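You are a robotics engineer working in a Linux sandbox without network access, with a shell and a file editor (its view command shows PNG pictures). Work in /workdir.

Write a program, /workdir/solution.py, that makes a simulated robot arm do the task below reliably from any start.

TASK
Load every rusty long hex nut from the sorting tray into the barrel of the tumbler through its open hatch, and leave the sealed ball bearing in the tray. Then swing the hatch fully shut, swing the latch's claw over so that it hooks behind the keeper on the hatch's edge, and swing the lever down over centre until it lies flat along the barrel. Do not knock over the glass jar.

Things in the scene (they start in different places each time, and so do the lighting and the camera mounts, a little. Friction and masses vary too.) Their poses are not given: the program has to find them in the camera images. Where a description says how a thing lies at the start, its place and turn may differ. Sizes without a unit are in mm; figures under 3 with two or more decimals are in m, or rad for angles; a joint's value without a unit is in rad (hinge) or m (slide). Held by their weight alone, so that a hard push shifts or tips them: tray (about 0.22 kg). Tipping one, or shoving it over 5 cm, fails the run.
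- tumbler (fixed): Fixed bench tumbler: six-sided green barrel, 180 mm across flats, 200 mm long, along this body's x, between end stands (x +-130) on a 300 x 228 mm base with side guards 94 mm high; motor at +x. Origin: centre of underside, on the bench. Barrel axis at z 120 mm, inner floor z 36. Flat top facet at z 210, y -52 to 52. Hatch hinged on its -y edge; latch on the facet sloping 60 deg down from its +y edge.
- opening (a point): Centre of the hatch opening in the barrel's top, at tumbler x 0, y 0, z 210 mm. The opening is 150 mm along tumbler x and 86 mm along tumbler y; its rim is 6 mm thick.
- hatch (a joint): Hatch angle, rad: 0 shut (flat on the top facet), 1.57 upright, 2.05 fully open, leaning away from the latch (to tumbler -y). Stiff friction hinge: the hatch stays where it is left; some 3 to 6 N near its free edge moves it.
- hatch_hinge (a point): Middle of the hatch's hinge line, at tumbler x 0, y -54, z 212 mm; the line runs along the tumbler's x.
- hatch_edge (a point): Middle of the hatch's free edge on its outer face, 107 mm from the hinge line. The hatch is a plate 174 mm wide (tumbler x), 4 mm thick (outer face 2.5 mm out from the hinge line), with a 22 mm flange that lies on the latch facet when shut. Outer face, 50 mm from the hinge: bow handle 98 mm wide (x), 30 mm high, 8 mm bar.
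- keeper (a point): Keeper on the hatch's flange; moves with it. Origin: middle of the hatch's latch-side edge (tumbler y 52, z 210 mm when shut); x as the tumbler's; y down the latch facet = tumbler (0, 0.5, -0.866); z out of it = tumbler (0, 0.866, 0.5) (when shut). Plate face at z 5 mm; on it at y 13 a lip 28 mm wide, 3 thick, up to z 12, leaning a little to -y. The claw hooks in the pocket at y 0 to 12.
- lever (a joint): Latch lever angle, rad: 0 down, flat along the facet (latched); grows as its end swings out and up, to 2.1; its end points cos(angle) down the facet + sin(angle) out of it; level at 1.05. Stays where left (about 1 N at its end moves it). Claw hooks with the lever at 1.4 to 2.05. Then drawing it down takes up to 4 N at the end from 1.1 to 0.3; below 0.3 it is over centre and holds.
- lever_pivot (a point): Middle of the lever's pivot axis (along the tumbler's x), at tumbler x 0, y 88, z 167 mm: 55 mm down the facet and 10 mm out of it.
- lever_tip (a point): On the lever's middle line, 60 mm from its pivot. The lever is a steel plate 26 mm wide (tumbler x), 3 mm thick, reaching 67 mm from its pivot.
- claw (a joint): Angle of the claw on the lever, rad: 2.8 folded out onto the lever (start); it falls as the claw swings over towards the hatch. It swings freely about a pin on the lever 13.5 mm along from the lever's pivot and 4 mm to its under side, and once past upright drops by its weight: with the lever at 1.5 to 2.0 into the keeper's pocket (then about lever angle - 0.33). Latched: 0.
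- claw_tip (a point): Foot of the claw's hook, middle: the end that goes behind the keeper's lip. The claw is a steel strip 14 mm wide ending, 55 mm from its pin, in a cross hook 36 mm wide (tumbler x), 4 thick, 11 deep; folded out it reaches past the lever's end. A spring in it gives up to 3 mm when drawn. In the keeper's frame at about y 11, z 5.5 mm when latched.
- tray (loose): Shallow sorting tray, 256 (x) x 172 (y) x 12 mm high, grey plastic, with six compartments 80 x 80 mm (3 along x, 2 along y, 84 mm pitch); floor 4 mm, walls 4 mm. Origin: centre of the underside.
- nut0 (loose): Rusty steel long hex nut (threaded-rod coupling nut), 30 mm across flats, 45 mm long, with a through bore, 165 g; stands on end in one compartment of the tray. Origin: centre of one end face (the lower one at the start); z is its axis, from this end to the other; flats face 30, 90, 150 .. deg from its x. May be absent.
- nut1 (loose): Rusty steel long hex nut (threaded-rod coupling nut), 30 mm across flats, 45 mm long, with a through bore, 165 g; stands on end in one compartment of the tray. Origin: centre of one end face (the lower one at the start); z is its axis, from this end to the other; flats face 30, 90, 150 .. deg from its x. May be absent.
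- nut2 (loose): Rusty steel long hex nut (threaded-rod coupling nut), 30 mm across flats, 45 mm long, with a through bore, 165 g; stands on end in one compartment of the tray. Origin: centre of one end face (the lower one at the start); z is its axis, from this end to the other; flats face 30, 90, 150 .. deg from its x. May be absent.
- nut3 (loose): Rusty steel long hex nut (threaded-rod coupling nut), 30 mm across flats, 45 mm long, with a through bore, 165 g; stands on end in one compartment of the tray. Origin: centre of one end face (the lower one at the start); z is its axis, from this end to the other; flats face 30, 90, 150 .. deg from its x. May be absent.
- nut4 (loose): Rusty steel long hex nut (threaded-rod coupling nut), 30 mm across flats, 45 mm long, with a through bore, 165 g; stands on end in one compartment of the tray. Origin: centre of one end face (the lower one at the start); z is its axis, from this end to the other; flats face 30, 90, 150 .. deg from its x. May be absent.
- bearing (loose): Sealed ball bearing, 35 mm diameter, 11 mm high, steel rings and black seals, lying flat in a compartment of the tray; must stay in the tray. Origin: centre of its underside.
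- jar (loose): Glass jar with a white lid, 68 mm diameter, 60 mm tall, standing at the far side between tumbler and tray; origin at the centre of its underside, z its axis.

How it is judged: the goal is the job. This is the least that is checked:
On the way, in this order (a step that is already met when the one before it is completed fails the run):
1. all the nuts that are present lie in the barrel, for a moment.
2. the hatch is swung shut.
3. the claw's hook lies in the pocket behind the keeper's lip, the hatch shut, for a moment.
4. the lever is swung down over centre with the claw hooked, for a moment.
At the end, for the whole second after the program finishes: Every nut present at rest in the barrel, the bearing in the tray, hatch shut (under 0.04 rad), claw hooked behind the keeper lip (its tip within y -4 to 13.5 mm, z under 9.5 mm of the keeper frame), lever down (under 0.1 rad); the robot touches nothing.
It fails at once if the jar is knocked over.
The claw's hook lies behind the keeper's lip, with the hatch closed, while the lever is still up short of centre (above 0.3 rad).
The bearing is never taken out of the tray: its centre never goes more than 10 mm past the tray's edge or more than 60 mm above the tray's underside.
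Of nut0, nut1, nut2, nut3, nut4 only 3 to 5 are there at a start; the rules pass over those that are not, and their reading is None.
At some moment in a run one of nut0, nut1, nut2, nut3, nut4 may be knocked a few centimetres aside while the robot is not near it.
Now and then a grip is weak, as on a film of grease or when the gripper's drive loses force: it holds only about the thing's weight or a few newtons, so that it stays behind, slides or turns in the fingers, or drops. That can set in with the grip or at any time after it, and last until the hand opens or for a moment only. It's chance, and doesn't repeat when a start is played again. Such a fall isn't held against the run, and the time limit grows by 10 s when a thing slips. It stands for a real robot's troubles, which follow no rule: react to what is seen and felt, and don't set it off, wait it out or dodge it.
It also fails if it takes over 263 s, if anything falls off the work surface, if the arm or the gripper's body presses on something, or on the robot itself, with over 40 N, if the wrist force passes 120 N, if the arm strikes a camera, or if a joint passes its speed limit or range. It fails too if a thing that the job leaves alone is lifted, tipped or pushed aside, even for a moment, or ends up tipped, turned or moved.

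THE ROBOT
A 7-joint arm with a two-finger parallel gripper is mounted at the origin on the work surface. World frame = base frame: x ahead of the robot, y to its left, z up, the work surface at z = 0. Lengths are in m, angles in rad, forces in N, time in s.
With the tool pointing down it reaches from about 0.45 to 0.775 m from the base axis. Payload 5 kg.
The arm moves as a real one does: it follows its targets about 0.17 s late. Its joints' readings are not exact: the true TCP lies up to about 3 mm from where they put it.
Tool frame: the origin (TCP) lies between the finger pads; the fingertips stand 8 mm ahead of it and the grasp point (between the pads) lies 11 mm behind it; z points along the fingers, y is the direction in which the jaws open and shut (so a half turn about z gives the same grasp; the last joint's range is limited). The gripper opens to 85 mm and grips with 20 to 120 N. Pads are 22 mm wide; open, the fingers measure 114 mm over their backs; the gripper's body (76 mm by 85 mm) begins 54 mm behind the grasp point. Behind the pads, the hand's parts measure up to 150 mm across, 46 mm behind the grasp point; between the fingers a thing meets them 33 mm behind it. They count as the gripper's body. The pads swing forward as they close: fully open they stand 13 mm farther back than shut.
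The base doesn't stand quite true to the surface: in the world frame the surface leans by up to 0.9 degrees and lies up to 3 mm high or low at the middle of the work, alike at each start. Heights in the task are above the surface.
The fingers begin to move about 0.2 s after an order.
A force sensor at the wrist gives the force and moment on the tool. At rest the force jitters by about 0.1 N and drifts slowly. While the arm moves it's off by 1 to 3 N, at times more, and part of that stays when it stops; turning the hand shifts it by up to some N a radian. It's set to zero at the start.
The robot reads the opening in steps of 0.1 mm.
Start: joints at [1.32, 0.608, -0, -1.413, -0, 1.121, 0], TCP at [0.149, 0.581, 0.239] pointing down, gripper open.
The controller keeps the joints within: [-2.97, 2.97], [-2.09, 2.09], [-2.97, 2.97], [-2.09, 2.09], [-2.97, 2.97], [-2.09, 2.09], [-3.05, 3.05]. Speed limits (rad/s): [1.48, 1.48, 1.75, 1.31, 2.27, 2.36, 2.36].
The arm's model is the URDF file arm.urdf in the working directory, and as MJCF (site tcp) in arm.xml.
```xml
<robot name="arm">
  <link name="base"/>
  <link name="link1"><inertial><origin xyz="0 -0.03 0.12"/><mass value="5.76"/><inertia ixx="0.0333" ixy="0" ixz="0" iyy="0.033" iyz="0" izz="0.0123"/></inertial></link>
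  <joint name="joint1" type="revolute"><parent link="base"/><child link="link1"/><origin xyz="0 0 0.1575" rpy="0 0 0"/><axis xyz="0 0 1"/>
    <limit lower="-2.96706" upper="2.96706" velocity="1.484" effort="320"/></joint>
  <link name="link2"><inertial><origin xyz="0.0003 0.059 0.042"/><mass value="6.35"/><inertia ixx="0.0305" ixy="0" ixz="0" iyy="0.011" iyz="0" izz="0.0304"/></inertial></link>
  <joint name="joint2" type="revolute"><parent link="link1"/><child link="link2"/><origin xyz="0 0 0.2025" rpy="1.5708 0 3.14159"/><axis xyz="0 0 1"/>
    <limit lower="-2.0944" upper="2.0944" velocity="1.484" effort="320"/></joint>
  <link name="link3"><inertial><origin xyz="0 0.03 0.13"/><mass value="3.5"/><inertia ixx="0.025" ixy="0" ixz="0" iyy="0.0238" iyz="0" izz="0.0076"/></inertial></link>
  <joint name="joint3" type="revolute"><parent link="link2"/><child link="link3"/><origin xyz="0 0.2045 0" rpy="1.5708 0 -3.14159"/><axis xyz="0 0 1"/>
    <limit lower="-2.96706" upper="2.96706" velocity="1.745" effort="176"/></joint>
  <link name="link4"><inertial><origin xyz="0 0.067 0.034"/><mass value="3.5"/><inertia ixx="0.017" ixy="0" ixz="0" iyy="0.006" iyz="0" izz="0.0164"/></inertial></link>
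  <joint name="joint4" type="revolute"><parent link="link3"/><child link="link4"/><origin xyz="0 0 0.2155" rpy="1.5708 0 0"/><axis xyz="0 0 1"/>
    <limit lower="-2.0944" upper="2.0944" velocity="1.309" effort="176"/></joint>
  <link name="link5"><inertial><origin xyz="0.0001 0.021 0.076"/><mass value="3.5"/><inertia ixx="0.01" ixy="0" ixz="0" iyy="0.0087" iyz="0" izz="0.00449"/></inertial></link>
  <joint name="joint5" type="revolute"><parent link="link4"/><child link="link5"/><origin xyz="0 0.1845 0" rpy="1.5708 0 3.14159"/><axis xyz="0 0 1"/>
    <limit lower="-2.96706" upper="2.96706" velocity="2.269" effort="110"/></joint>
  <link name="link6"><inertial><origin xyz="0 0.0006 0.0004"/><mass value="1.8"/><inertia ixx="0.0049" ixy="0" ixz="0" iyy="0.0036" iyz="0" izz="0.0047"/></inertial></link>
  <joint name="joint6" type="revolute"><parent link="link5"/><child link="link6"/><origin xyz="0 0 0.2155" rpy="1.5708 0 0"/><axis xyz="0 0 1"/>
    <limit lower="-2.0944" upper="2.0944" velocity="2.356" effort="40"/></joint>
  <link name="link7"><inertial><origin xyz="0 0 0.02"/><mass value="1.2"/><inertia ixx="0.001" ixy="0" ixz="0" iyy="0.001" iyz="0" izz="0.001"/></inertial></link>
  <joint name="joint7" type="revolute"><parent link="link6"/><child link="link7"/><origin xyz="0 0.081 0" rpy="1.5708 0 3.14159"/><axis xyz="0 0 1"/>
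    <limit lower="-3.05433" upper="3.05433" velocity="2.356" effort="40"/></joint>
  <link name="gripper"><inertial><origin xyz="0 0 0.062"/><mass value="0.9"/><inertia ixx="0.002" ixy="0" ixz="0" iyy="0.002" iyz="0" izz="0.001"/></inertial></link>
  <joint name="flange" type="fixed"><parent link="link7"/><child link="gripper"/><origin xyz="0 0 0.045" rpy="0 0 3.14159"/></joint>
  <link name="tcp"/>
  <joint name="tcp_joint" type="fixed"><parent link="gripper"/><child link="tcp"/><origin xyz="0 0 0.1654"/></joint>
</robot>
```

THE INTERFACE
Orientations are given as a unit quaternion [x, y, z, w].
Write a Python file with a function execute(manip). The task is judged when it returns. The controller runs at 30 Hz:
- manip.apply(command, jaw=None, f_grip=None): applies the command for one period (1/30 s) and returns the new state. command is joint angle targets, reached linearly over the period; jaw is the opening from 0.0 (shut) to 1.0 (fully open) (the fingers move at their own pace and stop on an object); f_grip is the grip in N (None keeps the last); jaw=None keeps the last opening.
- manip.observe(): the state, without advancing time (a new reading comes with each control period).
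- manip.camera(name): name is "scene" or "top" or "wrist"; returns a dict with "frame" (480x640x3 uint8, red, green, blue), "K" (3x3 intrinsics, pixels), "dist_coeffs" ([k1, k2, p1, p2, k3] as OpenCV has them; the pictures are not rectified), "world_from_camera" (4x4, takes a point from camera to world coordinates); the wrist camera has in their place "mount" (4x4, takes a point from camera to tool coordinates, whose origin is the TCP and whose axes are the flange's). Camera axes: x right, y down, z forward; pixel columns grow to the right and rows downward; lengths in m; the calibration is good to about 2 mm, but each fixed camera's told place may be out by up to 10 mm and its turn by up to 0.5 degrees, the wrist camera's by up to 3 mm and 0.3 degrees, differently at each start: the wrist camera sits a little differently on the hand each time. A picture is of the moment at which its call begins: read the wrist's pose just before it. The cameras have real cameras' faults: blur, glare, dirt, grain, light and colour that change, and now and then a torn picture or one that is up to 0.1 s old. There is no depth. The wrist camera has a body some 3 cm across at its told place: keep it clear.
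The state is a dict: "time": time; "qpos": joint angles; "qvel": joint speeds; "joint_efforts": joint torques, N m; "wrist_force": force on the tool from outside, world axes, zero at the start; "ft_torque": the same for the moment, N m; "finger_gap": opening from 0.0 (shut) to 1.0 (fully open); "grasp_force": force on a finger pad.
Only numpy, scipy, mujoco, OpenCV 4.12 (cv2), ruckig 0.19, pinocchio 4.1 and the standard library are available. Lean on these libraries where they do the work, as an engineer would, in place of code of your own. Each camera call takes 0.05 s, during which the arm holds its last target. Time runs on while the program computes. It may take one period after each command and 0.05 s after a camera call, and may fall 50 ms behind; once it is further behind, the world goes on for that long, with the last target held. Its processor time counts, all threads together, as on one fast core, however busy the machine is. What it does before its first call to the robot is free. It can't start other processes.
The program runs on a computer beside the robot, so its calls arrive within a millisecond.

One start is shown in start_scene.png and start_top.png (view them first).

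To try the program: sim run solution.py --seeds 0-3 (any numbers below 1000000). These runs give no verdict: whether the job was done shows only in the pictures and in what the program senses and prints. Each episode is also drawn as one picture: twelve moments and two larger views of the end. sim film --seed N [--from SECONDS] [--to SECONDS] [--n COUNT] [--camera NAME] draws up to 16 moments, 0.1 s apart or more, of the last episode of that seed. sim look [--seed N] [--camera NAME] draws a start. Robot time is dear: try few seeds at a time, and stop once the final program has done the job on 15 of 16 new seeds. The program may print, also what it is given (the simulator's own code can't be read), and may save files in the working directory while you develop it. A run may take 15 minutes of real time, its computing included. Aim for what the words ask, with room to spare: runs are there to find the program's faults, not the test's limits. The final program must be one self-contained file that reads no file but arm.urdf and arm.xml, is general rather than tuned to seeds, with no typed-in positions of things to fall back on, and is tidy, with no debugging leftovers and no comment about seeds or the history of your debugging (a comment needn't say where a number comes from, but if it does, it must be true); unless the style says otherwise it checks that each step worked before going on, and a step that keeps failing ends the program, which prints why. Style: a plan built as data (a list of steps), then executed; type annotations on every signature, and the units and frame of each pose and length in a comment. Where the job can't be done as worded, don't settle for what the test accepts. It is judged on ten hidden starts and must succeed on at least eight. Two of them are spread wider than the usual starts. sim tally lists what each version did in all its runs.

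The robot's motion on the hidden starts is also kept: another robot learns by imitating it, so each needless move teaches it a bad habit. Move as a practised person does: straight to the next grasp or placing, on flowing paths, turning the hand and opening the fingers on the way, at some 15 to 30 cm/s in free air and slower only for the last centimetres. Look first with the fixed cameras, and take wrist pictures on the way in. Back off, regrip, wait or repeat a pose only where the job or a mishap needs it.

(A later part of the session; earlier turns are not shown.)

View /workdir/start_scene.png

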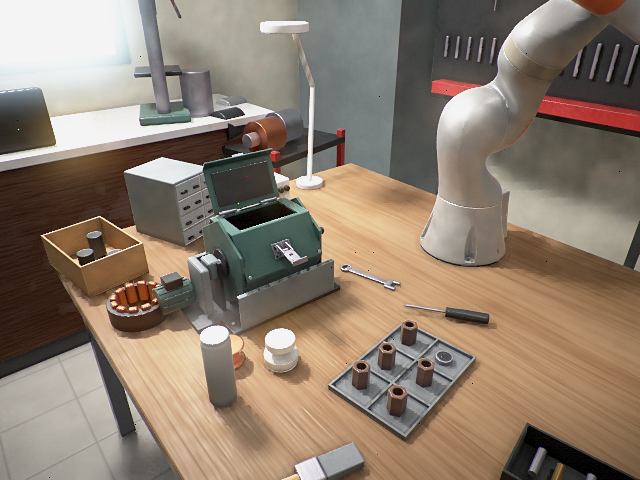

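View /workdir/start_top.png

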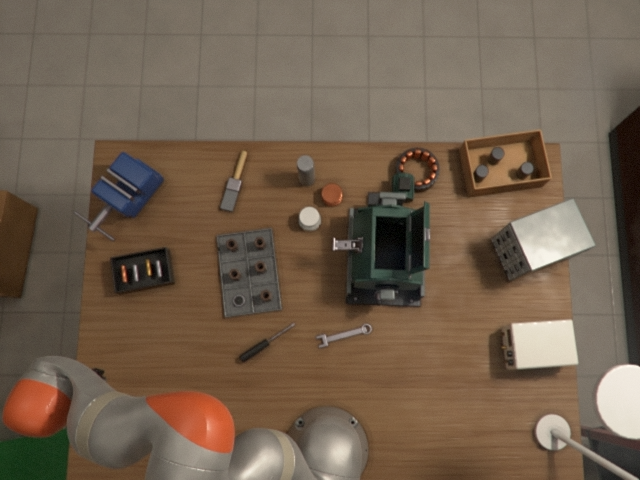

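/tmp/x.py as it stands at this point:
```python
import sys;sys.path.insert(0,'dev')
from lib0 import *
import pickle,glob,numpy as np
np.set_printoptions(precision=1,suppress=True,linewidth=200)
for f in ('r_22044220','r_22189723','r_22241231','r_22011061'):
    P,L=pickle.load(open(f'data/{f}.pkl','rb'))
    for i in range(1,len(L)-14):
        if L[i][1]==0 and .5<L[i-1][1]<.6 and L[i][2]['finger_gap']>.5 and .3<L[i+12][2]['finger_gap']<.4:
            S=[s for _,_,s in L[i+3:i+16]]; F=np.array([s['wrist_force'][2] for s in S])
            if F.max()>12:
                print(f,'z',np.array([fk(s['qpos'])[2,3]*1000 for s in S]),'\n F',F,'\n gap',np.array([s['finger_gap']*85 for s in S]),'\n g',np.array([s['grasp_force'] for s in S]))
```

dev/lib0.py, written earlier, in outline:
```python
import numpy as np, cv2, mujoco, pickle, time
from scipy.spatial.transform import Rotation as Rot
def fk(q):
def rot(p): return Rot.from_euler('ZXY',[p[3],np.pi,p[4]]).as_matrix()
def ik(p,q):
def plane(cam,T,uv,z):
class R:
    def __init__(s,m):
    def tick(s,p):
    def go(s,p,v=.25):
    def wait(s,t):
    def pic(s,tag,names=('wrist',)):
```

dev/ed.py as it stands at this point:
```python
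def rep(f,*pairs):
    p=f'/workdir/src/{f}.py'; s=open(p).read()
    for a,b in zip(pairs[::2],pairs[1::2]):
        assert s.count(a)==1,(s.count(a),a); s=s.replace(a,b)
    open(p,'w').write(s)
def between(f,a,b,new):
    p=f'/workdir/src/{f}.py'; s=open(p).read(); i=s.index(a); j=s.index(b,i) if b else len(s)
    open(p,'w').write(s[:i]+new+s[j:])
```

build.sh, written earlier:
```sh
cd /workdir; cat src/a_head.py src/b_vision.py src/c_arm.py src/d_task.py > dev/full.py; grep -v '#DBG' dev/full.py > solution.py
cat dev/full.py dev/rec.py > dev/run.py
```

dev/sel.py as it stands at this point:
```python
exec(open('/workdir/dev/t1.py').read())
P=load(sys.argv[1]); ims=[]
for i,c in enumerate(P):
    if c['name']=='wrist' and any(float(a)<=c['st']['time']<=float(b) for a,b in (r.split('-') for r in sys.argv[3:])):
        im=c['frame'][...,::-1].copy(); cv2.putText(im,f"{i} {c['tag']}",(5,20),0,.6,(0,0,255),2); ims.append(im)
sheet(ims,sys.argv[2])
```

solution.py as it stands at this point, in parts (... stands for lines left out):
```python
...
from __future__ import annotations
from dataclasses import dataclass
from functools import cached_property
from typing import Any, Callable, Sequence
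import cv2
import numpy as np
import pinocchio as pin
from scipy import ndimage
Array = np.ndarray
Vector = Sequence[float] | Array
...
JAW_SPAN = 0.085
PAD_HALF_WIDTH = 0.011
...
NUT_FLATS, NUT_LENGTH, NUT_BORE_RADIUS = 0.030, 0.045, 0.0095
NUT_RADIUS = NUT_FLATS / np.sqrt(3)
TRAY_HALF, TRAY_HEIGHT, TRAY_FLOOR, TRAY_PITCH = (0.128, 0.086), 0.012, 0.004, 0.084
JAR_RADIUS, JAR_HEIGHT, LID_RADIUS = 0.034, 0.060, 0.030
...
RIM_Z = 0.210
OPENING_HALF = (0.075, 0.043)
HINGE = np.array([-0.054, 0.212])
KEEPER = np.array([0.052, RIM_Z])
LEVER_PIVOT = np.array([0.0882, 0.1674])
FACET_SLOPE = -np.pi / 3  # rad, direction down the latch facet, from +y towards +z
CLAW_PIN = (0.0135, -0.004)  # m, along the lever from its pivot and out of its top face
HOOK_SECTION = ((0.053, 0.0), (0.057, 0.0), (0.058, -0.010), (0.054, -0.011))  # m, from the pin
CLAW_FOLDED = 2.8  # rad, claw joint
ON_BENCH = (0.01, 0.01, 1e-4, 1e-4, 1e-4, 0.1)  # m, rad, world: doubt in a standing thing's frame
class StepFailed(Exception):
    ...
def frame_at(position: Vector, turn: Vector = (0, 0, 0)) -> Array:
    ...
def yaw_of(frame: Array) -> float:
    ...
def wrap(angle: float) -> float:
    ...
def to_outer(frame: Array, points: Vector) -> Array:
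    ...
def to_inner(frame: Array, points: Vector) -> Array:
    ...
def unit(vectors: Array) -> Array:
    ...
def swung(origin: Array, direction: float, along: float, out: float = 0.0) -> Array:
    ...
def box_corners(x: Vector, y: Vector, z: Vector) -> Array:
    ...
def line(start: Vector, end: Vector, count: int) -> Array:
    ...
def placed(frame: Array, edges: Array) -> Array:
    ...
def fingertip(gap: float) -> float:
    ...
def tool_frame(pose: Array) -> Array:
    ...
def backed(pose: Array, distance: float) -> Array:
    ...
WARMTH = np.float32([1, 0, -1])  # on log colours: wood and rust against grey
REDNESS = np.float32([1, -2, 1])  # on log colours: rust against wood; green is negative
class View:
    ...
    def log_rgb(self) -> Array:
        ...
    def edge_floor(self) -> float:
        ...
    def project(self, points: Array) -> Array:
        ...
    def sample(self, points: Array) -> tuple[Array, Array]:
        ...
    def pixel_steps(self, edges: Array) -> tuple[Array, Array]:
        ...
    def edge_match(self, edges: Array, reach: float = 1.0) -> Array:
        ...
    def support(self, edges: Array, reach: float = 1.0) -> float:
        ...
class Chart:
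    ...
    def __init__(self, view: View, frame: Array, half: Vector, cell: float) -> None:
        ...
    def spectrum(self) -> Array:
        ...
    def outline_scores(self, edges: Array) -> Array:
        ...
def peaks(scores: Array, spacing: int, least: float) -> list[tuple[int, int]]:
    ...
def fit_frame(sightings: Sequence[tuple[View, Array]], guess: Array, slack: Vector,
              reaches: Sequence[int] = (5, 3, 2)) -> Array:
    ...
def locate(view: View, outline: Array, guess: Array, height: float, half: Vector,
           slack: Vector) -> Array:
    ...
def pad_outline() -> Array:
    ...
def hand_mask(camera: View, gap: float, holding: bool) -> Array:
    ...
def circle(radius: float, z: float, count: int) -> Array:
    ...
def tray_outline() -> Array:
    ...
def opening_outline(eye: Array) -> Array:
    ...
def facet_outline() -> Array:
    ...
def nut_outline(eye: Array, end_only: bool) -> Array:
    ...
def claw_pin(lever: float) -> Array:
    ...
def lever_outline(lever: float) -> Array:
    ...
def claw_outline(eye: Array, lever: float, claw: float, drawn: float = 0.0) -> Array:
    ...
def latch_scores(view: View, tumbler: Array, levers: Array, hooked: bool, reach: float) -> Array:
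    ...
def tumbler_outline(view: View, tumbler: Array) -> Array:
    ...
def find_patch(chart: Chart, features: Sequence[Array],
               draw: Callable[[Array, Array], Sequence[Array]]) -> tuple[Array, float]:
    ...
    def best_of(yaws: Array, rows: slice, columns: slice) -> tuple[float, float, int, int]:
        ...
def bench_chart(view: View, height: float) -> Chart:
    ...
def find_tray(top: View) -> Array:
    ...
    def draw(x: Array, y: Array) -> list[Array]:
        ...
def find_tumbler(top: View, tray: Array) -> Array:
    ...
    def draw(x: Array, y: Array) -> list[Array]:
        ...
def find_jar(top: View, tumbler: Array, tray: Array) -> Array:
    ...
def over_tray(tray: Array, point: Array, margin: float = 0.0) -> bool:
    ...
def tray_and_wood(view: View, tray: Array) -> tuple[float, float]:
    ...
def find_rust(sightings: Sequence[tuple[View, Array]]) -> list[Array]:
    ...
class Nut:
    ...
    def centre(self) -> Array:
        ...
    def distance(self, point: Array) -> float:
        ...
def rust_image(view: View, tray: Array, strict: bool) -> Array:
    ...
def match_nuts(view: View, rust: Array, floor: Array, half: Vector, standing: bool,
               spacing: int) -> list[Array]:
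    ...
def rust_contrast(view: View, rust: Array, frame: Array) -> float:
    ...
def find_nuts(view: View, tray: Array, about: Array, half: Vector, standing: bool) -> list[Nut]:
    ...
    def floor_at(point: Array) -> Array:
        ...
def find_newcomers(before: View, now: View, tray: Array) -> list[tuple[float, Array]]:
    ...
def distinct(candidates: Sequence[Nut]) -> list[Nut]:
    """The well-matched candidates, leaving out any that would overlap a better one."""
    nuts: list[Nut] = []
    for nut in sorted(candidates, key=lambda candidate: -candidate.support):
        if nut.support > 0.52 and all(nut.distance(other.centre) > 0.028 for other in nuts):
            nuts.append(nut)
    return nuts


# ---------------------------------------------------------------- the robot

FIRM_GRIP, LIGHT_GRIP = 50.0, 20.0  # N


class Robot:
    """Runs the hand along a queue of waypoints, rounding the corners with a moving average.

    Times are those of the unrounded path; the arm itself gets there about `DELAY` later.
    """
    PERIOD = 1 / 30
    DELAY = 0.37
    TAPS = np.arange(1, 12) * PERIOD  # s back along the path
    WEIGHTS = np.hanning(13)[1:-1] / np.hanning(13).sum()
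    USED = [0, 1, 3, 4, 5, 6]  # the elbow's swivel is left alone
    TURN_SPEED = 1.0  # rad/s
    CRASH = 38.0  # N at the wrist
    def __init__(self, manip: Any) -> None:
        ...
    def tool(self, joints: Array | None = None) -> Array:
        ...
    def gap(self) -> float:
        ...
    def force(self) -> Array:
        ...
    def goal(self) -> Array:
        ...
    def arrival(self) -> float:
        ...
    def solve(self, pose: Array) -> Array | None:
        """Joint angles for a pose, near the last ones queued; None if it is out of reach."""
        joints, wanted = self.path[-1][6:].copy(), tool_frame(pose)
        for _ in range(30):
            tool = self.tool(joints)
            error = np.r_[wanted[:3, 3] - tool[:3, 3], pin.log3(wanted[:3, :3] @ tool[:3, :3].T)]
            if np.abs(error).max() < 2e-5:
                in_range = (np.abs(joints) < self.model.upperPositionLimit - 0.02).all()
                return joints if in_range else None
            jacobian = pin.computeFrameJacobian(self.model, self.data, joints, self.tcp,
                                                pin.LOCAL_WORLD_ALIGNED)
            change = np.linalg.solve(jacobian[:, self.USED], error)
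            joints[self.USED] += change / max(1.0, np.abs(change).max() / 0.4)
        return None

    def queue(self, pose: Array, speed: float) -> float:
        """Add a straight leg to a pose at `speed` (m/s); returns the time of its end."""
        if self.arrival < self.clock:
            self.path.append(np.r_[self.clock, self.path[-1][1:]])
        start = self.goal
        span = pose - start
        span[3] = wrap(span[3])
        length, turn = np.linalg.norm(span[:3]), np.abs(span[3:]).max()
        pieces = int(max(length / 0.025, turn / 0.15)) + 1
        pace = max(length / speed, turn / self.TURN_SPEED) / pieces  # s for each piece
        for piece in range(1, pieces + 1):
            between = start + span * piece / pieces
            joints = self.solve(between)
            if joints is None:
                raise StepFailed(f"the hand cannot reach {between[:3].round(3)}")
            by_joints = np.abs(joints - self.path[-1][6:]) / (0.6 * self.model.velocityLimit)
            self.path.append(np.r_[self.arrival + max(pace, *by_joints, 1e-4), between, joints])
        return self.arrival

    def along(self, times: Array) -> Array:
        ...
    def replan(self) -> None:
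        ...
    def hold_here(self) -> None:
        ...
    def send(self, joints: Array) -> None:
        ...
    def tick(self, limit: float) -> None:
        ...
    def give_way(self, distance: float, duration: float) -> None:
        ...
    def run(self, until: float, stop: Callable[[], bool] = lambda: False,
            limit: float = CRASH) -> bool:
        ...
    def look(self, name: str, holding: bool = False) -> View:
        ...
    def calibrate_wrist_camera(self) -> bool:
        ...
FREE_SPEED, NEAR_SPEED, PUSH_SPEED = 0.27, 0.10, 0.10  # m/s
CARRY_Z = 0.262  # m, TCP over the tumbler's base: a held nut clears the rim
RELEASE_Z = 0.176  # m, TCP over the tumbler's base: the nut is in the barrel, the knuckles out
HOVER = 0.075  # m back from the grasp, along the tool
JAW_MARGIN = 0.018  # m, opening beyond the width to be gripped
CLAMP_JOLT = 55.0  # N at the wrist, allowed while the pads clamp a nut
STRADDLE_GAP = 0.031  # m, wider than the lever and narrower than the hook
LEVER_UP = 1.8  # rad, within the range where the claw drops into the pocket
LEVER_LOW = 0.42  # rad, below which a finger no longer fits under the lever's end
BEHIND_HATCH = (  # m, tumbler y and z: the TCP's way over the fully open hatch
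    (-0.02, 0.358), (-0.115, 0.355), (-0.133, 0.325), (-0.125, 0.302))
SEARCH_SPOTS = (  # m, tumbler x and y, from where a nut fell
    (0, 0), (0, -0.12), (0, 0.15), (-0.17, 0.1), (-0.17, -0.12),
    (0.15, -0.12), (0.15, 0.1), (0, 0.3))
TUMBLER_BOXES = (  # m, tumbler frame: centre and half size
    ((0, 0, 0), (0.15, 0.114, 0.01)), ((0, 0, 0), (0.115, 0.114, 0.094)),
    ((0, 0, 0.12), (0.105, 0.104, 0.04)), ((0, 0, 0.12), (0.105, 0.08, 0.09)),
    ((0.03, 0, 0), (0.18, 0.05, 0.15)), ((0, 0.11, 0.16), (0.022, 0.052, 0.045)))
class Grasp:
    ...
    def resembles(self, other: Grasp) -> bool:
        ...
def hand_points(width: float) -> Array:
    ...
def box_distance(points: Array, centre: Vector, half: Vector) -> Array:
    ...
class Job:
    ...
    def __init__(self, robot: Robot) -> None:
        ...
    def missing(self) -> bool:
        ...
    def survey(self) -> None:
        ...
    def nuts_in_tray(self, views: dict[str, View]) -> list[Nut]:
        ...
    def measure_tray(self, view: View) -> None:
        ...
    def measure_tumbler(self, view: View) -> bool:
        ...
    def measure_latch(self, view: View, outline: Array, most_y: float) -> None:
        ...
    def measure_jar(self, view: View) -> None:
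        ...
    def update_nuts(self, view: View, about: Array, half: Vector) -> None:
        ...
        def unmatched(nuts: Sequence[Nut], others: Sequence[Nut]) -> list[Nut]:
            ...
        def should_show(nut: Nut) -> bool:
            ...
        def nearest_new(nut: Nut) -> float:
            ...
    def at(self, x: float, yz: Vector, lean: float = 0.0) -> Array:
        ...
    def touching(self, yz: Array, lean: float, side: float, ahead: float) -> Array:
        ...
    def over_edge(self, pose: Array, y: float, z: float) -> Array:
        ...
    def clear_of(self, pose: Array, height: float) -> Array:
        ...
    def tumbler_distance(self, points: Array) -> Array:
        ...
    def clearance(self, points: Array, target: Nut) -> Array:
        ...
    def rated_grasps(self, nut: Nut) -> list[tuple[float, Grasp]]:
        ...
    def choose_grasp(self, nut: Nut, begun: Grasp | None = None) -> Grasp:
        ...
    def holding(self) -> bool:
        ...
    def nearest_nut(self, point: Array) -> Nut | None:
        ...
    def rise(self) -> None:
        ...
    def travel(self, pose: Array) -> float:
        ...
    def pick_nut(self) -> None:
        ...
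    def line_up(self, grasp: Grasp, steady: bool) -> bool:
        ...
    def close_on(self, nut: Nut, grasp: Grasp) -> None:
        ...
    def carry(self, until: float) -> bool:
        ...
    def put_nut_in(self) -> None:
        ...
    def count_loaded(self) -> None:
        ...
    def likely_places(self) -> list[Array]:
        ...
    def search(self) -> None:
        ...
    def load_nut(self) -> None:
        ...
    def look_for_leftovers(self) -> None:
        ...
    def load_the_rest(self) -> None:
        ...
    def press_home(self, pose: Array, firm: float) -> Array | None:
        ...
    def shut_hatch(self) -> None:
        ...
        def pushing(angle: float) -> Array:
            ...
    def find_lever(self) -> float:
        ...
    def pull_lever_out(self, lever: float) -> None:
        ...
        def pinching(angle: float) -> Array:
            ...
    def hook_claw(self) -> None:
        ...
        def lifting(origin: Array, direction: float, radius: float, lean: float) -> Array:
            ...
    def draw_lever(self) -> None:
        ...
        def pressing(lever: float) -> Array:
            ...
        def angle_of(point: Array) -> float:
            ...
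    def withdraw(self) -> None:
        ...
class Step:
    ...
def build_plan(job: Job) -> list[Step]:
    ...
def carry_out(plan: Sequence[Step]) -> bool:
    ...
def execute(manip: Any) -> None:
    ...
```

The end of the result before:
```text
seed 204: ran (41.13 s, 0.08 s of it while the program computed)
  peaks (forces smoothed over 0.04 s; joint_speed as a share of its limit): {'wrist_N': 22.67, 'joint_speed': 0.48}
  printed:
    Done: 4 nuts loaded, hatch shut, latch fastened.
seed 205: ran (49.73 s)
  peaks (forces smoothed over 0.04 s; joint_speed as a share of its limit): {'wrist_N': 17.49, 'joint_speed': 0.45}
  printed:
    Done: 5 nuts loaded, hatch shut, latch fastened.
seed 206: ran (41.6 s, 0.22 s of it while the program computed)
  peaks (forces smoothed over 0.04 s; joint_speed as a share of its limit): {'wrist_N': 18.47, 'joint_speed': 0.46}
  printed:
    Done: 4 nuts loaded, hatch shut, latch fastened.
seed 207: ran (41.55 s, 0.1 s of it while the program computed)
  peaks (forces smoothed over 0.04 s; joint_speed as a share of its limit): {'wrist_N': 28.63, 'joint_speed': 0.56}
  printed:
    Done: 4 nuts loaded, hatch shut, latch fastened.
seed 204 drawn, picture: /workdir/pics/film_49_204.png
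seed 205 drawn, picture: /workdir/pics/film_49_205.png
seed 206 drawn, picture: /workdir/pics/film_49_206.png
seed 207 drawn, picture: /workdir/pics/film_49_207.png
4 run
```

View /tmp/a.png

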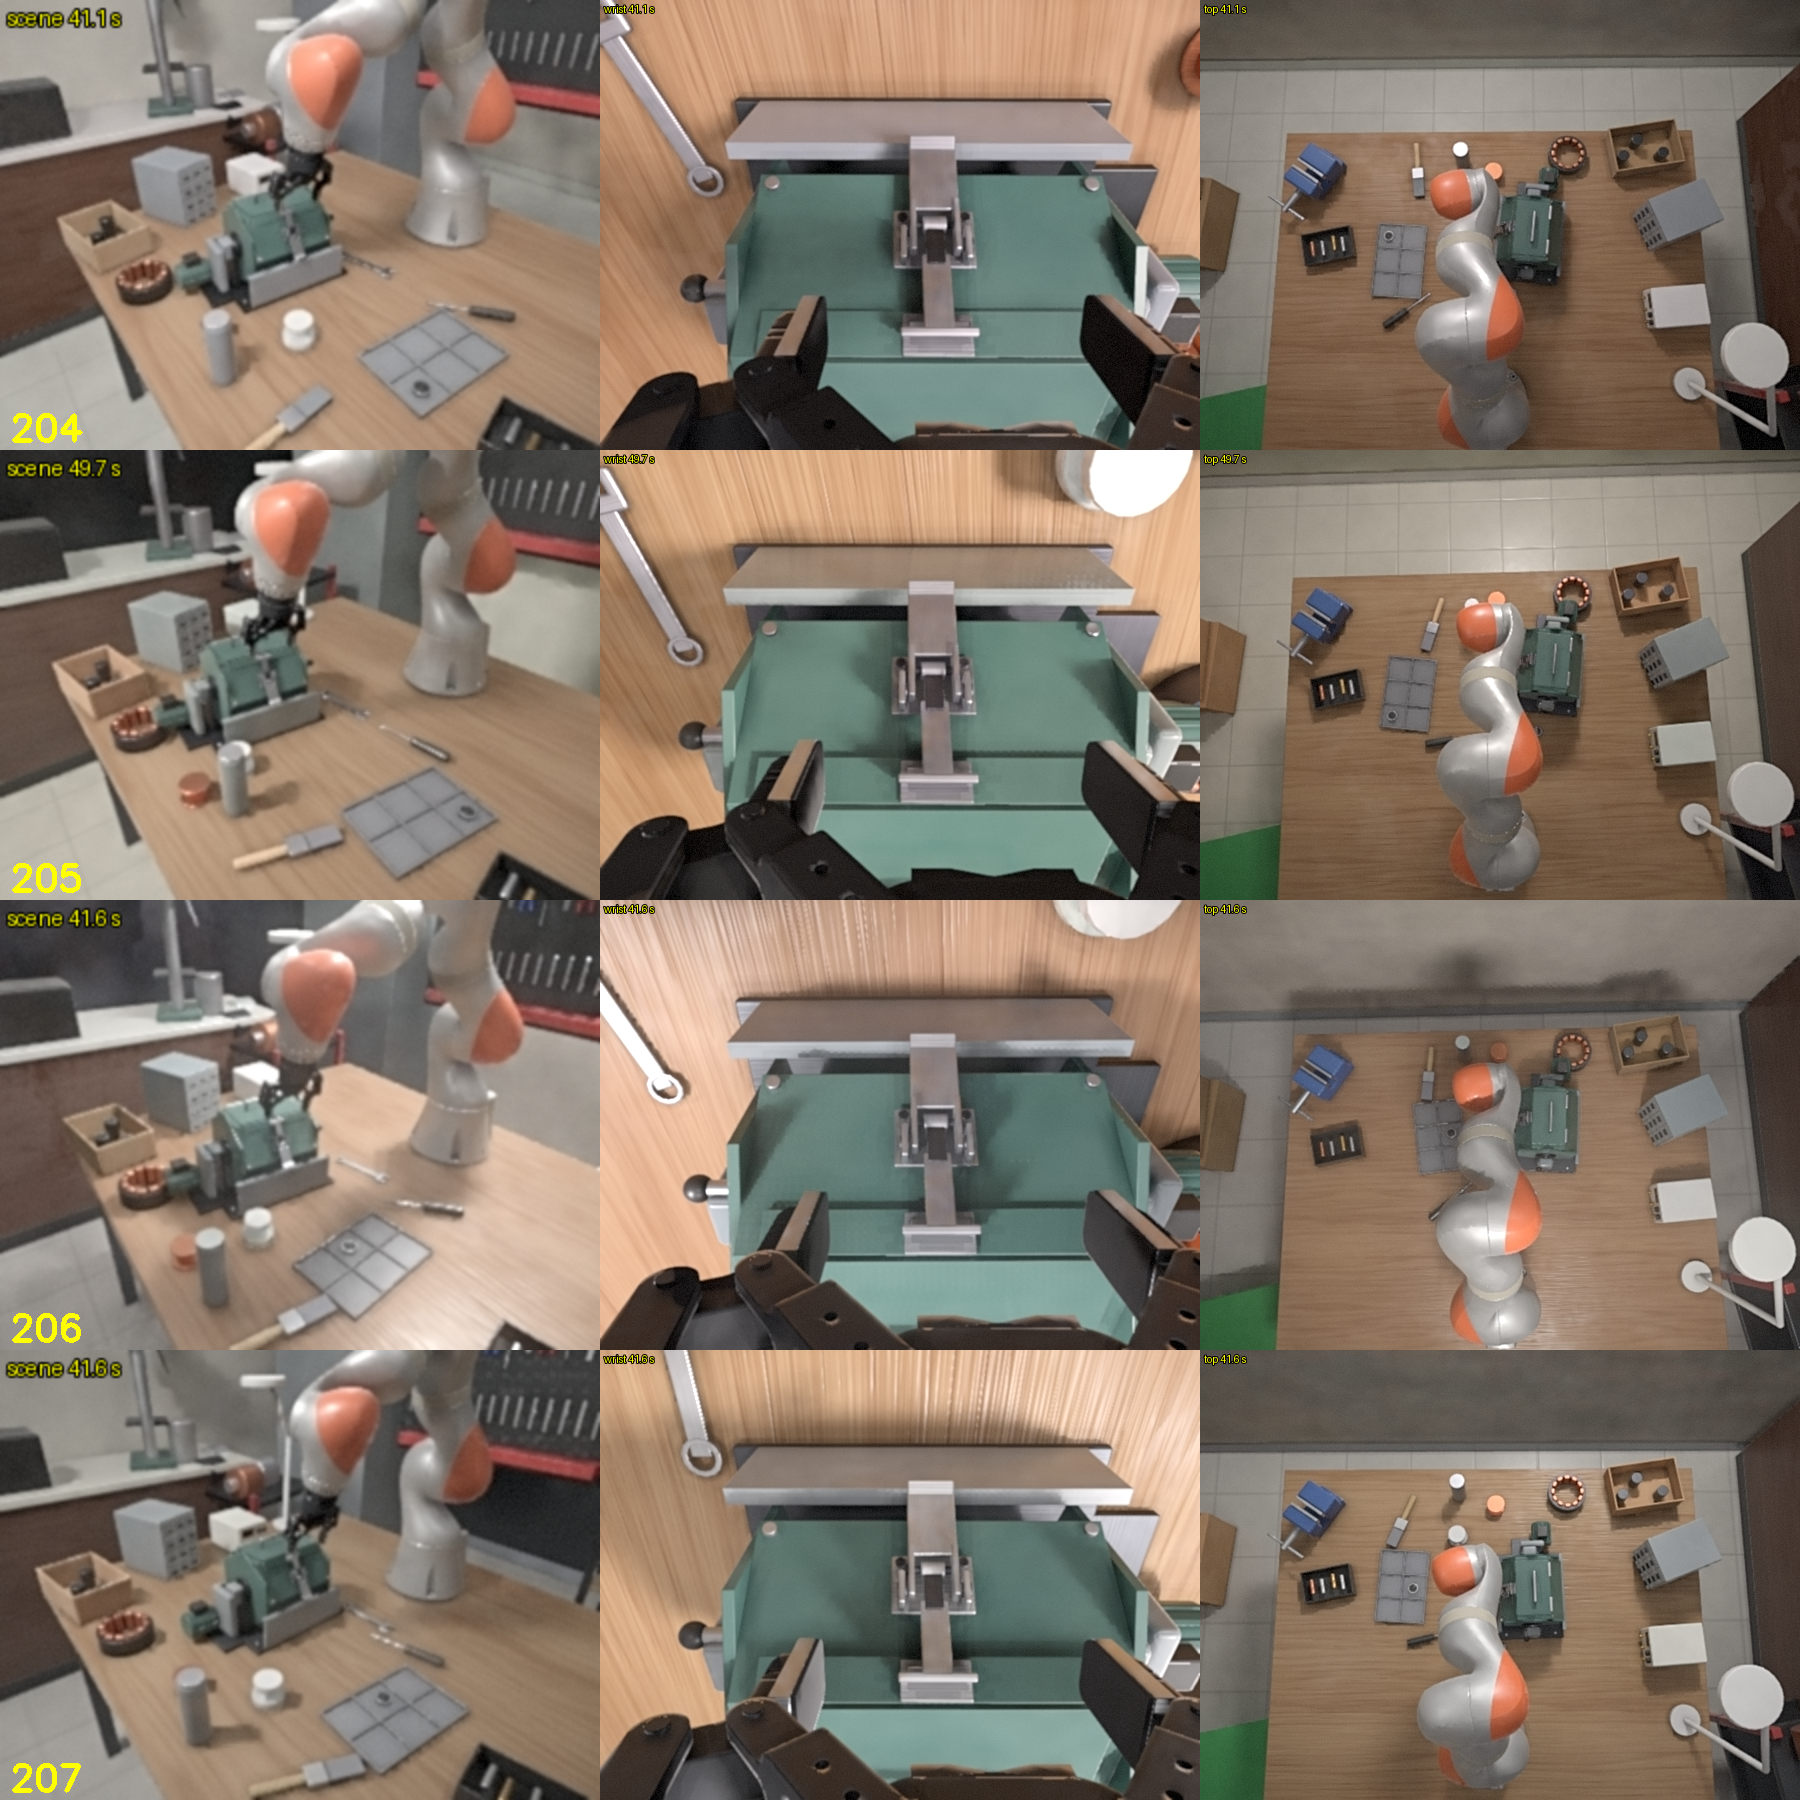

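```bash
cd /workdir && cat > /tmp/x.py <<'E'
exec(open('/workdir/dev/t1.py').read())
import itertools
R=[]
for f in sorted(glob.glob('data/s_*')):
    d=pickle.load(open(f,'rb')); P=d[0] if isinstance(d,tuple) else d
    c=[p for p in P if p['name']=='top'][0]; v=View(c['frame'],c['K'],c['dist_coeffs'],c['world_from_camera'])
    tr=find_tray(v); tu=find_tumbler(v,tr); R.append([*tu[:2,3],yaw_of(tu),*tr[:2,3],yaw_of(tr)])
R=np.array(R); print(R.min(0),R.max(0))
lo,hi=R.min(0),R.max(0); mid,half=(lo+hi)/2,(hi-lo)/2*1.8
class M:
    def observe(s): return dict(qpos=np.array([1.32,.608,0,-1.413,0,1.121,0]),time=0,finger_gap=1)
bad=0
for sg in itertools.product((-1,1),repeat=3):
    x,y,a=mid[:3]+half[:3]*sg
    j=Job(Robot(M())); j.tumbler=frame_at((x,y,0),(0,0,a)); r=j.robot
    poses=[j.at(0,(0.2,.25)),j.at(.022,(0,.26)),j.at(.022,(0,.176))]+[j.at(0,yz) for yz in BEHIND_HATCH]+[j.at(0,(.03,.22)),j.at(0,(.14,.245),.4),j.at(0,(.19,.135),1.0),j.at(0,(.14,.11),1.1),j.at(0,(.14,.195),.6),j.at(0,(.08,.22),.1),j.at(0,(.123,.129),.6),j.at(0,(.11,.24),.3)]
    try:
        for p in poses: r.queue(p,.2)
        Q=np.array(r.path)[:,6:]; print((round(x,3),round(y,3),round(a,2)),(r.model.upperPositionLimit-abs(Q).max(0)).round(2))
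    except StepFailed as e: print(x,y,a,e,p)
for sg in itertools.product((-1,1),repeat=3):
    x,y,a=mid[3:]+half[3:]*sg
    j=Job(Robot(M())); j.tumbler=frame_at((*mid[:2],0)); j.tray=frame_at((x,y,0),(0,0,a)); j.jar=np.array([2,2,.06]); out=[]
    for px,py in itertools.product((-.105,.105),(-.063,.063)):
        n=Nut(j.tray@frame_at((px,py,.0265))); j.nuts=[n]
        try: g=j.choose_grasp(n); out.append((round(np.linalg.norm(n.centre[:2]),2),g.pose[4]))
        except StepFailed as e: out.append((round(np.linalg.norm(n.centre[:2]),2),'X'))
    print(np.array([x,y,a]),[(float(a),b if b=='X' else float(b)) for a,b in out])
E
python /tmp/x.py
```

```text
[ 0.504 -0.233 -0.178  0.44   0.12  -0.142] [ 0.575 -0.121  0.151  0.565  0.28   0.12 ]
(np.float64(0.476), np.float64(-0.277), np.float64(-0.31)) [1.65 1.03 2.97 0.13 2.05 0.63 1.04]
0.47555035021879816 -0.2772252222866868 0.2820615144257592 the hand cannot reach [0.289 0.237 0.245] [ 0.42  -0.085  0.25   1.853  0.   ]
(np.float64(0.476), np.float64(-0.077), np.float64(-0.31)) [1.65 0.93 2.97 0.29 2.27 0.37 1.36]
(np.float64(0.476), np.float64(-0.077), np.float64(0.28)) [1.65 1.18 2.97 0.09 1.95 0.79 0.82]
(np.float64(0.604), np.float64(-0.277), np.float64(-0.31)) [1.65 0.79 2.97 0.28 2.03 0.44 1.17]
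(np.float64(0.604), np.float64(-0.277), np.float64(0.28)) [1.65 1.07 2.97 0.15 1.54 0.4  0.64]
(np.float64(0.604), np.float64(-0.077), np.float64(-0.31)) [1.65 0.57 2.97 0.45 2.16 0.07 1.45]
(np.float64(0.604), np.float64(-0.077), np.float64(0.28)) [1.65 1.06 2.97 0.33 1.88 0.62 0.89]
[ 0.39   0.056 -0.247] [(0.27, 'X'), (0.34, 0.5), (0.48, 0.5), (0.52, 0.0)]
[0.39  0.056 0.225] [(0.3, 0.5), (0.29, 0.5), (0.51, 0.25), (0.5, 0.0)]
[ 0.39   0.344 -0.247] [(0.41, 0.25), (0.53, 0.0), (0.54, 0.0), (0.63, 0.0)]
[0.39  0.344 0.225] [(0.4, 0.25), (0.47, 0.0), (0.59, 0.0), (0.64, 0.0)]
[ 0.615  0.056 -0.247] [(0.5, 0.25), (0.55, 0.0), (0.7, 0.0), (0.74, 0.0)]
[0.615 0.056 0.225] [(0.53, 0.5), (0.51, 0.0), (0.73, 0.0), (0.72, 0.0)]
[ 0.615  0.344 -0.247] [(0.59, 0.0), (0.68, 0.0), (0.75, 0.0), (0.82, -0.25)]
[0.615 0.344 0.225] [(0.59, 0.0), (0.63, 0.0), (0.79, 0.0), (0.82, -0.25)]
```

```bash
cd /workdir && cat > /tmp/x.py <<'E'
exec(open('/workdir/dev/t1.py').read())
from lib0 import fk
for f in sorted(glob.glob('data/r_*'))[3:]:
    P,L=pickle.load(open(f,'rb')); m=[c for c in P if c['name']=='wrist'][-1]['mount']; U=P[-1]['tum']
    top=V([p for p in P if p['name']=='top'][0]); tr=find_tray(top); jar=find_jar(top,find_tumbler(top,tr),tr)
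    C=np.array([to_inner(U,(fk(s['qpos'])@m)[:3,3]) for _,_,s in L[-330:]]); Q=np.array([s['qpos'] for _,_,s in L])
    print(f,m[:3,3],C[C[:,2].argmin()],to_inner(U,jar),abs(Q[:,3]).max().round(2),abs(Q[:,5]).max().round(2))
E
python /tmp/x.py
```

```text
data/r_21971554.pkl [ 0.072 -0.017 -0.134] [0.094 0.442 0.162] [0.189 0.17  0.062] 1.75 1.33
data/r_21976236.pkl [ 0.073 -0.02  -0.135] [-0.12   0.423  0.164] [0.169 0.222 0.062] 2.0 1.35
data/r_21990026.pkl [ 0.072 -0.017 -0.134] [-0.017  0.314  0.146] [0.19  0.169 0.062] 1.85 1.33
data/r_22008074.pkl [ 0.069 -0.02  -0.136] [-0.02   0.314  0.169] [0.105 0.283 0.062] 1.89 1.4
data/r_22008566.pkl [ 0.071 -0.02  -0.132] [-0.02   0.313  0.148] [0.114 0.151 0.062] 1.87 1.33
data/r_22010605.pkl [ 0.071 -0.02  -0.133] [-0.019  0.312  0.172] [0.169 0.169 0.063] 1.95 1.36
data/r_22011061.pkl [ 0.071 -0.019 -0.137] [-0.019  0.316  0.155] [0.108 0.189 0.061] 1.99 1.43
data/r_22035643.pkl [ 0.072 -0.018 -0.134] [0.101 0.373 0.384] [0.067 0.175 0.06 ] 1.99 1.34
data/r_22044220.pkl [ 0.071 -0.019 -0.134] [-0.019  0.304  0.128] [0.015 0.212 0.061] 2.0 1.42
data/r_22077293.pkl [ 0.071 -0.021 -0.134] [-0.021  0.317  0.169] [0.187 0.203 0.061] 1.75 1.41
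data/r_22117224.pkl [ 0.072 -0.018 -0.134] [-0.019  0.311  0.139] [0.069 0.174 0.062] 2.06 1.36
data/r_22130325.pkl [ 0.071 -0.021 -0.134] [-0.133  0.315  0.175] [0.187 0.204 0.062] 2.07 1.28
data/r_22160310.pkl [ 0.073 -0.017 -0.135] [0.088 0.476 0.148] [0.034 0.226 0.062] 1.79 1.51
data/r_22170556.pkl [ 0.074 -0.02  -0.135] [-0.02   0.31   0.135] [0.061 0.193 0.062] 2.05 1.43
data/r_22189723.pkl [ 0.073 -0.02  -0.135] [-0.02   0.306  0.118] [0.169 0.221 0.062] 1.99 1.38
data/r_22241231.pkl [ 0.074 -0.02  -0.135] [-0.065  0.429  0.202] [0.061 0.193 0.062] 2.06 1.19
data/r_22243495.pkl [ 0.073 -0.017 -0.135] [-0.017  0.319  0.18 ] [0.034 0.226 0.061] 2.03 1.41
```

```bash
cd /workdir && python - <<'E'
import sys; sys.path.insert(0,'dev')
from ed import *
rep('c_arm','''            joints = self.solve(between)
            if joints is None:
                raise''','''            joints = self.solve(between)
            if joints is None:
                between = self.round_base(between)
                joints = self.solve(between)
            if joints is None:
                raise''',
'upperPositionLimit - 0.02','upperPositionLimit - 0.03',
'''    def queue(self''','''    def round_base(self, pose: Array) -> Array:
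        """The pose, moved out from the base as far as the elbow's range demands."""
        wrist = backed(pose, self.WRIST)[:3] - (0, 0, self.SHOULDER)
        short = np.sqrt(max(self.FOLDED ** 2 - wrist[2] ** 2, 0)) - np.linalg.norm(wrist[:2])
        return pose + np.r_[max(short, 0) * unit(wrist[:2]), 0, 0, 0]

    def queue(self''',
'''    TURN_SPEED =''','''    SHOULDER, WRIST = 0.36, 0.2914  # m, above the base and behind the TCP
    FOLDED = 0.423  # m, least distance from shoulder to wrist
    TURN_SPEED =''',
'"""Add a straight leg to a pose at `speed` (m/s); returns the time of its end."""','"""Add a leg to a pose, straight unless too near the base, at `speed` (m/s); returns its end."""')
rep('c_arm','"""Add a leg to a pose, straight unless too near the base, at `speed` (m/s); returns its end."""','''"""Add a leg to a pose at `speed` (m/s); returns the time of its end.

        The leg is straight, except where it has to bend round the base.
        """''')
E
sh dev/build.sh; cat > /tmp/x.py <<'E'
exec(open('/workdir/dev/t1.py').read())
rng=np.random.default_rng(0)
class M:
    def __init__(s): s.q=np.array([1.32,.608,0,-1.413,0,1.121,0]); s.t=0; s.Q=[s.q]
    def observe(s): return dict(qpos=s.q,time=s.t,finger_gap=.35,wrist_force=np.zeros(3),grasp_force=50)
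    def apply(s,q,jaw=None,f_grip=None): s.q=q; s.t+=1/30; s.Q.append(q); return {**s.observe(),'finger_gap':.35 if jaw==0 else jaw}
bad=0; worst=np.zeros(7); V_=0
for k in range(150):
    m=M(); j=Job(Robot(m)); r=j.robot; j.tumbler_measured=True
    j.tumbler=frame_at((rng.uniform(.47,.61),rng.uniform(-.28,-.08),0),(0,0,rng.uniform(-.3,.3)))
    while True:
        p=np.array([rng.uniform(.28,.75),rng.uniform(-.05,.45),.0265])
        if .35<np.linalg.norm(p[:2])<.8 and to_inner(j.tumbler,p)[1]>.2: break
    j.tray=frame_at((*p[:2],0))@frame_at((0,.042,0)); j.jar=np.array([2,2,.06])
    try:
        for rep in range(2):
            n=Nut(frame_at(p,(0,0,rng.uniform(0,1))),True,.8); j.nuts=[n]; g=j.choose_grasp(n)
            j.travel(j.clear_of(g.pose,.15)); r.queue(backed(g.pose,HOVER),.16); r.run(r.queue(g.pose,.1)+.4)
            assert np.linalg.norm(r.tool()[:3,3]-g.pose[:3])<5e-4
            r.jaw=0; r.run(r.clock+.1); j.picked=n; j.put_nut_in()
    except StepFailed as e: bad+=1; print(p,j.tumbler[:2,3],e)
    Q=np.array(m.Q); worst=np.maximum(worst,abs(Q).max(0)); V_=max(V_,(abs(np.diff(Q,axis=0))*30/r.model.velocityLimit).max())
print(bad,worst,V_)
E
python /tmp/x.py | grep -v loaded
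```

```text
0 [1.32  1.398 0.    2.061 0.828 1.438 2.862] 0.6000000000000149
```

```bash
cd /workdir && cat dev/run_drop.py > dev/run_miss.py && cat >> dev/run_miss.py <<'E'

_hook=Job.hook_claw; _N=[0]
def _h(self):
    global STRADDLE_GAP
    STRADDLE_GAP=0.055 if _N[0]==0 else 0.031; _N[0]+=1
    _hook(self)
Job.hook_claw=_h
E
sim run dev/run_miss.py --seeds 11 2>&1 | grep -v "^ *\(tray\|jar\|tumbler\|likely\)" | cut -c1-200
```

```text
seed 11: ran (62.5 s, 1.53 s of it while the program computed)
  peaks (forces smoothed over 0.04 s; joint_speed as a share of its limit): {'wrist_N': 19.8, 'joint_speed': 0.56}
  printed:
    2.6 nuts [(435, 88, 24, 'S', 0.77), (510, 175, 24, 'S', 0.75)] 1
    3.0 nuts [(509, 176, 24, 'S', 0.76), (435, 89, 24, 'S', 0.73)] 1
    4.3 grip 0.029129918032786885 48.831488248738424 [0.435 0.089 0.026 1.902 0.   ]
    5.6 INJECT -0.12 0.195 0.234
    load nut 1: the nut slipped out of the fingers
    7.9 nuts [] 2
    8.6 nuts [] 2
    9.6 nuts [(486, 16, 12, 'L', 0.7)] 2
    11.1 nuts [(487, 12, 12, 'L', 0.57)] 2
    11.6 nuts [(487, 12, 11, 'L', 0.71)] 2
    12.9 grip 0.043863583138173304 50.027382373809814 [0.487 0.012 0.012 1.15  0.25 ]
    16.5 loaded
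    18.4 nuts [(601, 189, 26, 'S', 0.62), (509, 177, 26, 'S', 0.58)] 0
    18.7 nuts [(509, 175, 25, 'S', 0.81)] 1
    20.0 grip 0.02901744730679157 49.16289797052741 [0.509 0.175 0.027 1.395 0.   ]
    21.0 INJECT -0.08 0.297 0.153
    load nut 2: the nut slipped out of the fingers
    22.8 nuts [(586, -12, 15, 'L', 0.54)] 1
    24.8 nuts [(584, -14, 16, 'L', 0.69)] 1
    25.2 nuts [(584, -15, 13, 'L', 0.74)] 1
    26.6 grip 0.03160427400468384 48.56975509690528 [ 0.584 -0.015  0.016  2.477  0.5  ]
    29.9 loaded
    31.9 nuts [(601, 188, 26, 'S', 0.64)] 0
    32.2 nuts [(601, 188, 26, 'S', 0.87)] 0
    33.4 grip 0.029129918032786885 49.658586310688406 [0.601 0.188 0.028 1.162 0.   ]
    35.2 INJECT -0.041 0.147 0.255
    load nut 3: the nut slipped out of the fingers
    37.5 nuts [] 0
    38.5 nuts [] 0
    40.2 nuts [(612, 201, 18, 'L', 0.82)] 0
    41.0 nuts [(612, 201, 18, 'L', 0.74)] 0
    41.5 nuts [(612, 201, 18, 'L', 0.83)] 0
    42.7 grip 0.03182921545667448 48.654940724372864 [ 0.608  0.189  0.019  1.254 -0.25 ]
    45.6 loaded
    49.2 press [-2.233  0.998 14.571] [  0.083  29.768 222.518]
    latch [0.212 0.579 0.   ] 0.781745195388794
    lever False 0.72 0.64397514
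    latch [ 0.296 -0.301  0.01 ] 0.8496955037117004
    hooked 0.23079468 0.5844338
    hooked 0.25608256 0.641157
    hook the claw behind the keeper: the claw has not dropped into the keeper's pocket
    lever False 1.68 0.5720916
    latch [ 0.031 -0.202 -0.002] 0.5461865663528442
    hooked 0.6667694 0.463772
    59.8 press [-1.768 10.329 11.226] [  0.101 122.949 129.305]
    flat -0.016656688305935252
    final 0.4727555811405182 0.3185461759567261 0.9591583013534546
    Done: 3 nuts loaded, hatch shut, latch fastened.
    r_22342707
seed 11 drawn, picture: /workdir/pics/film_50_11.png
1 run
```

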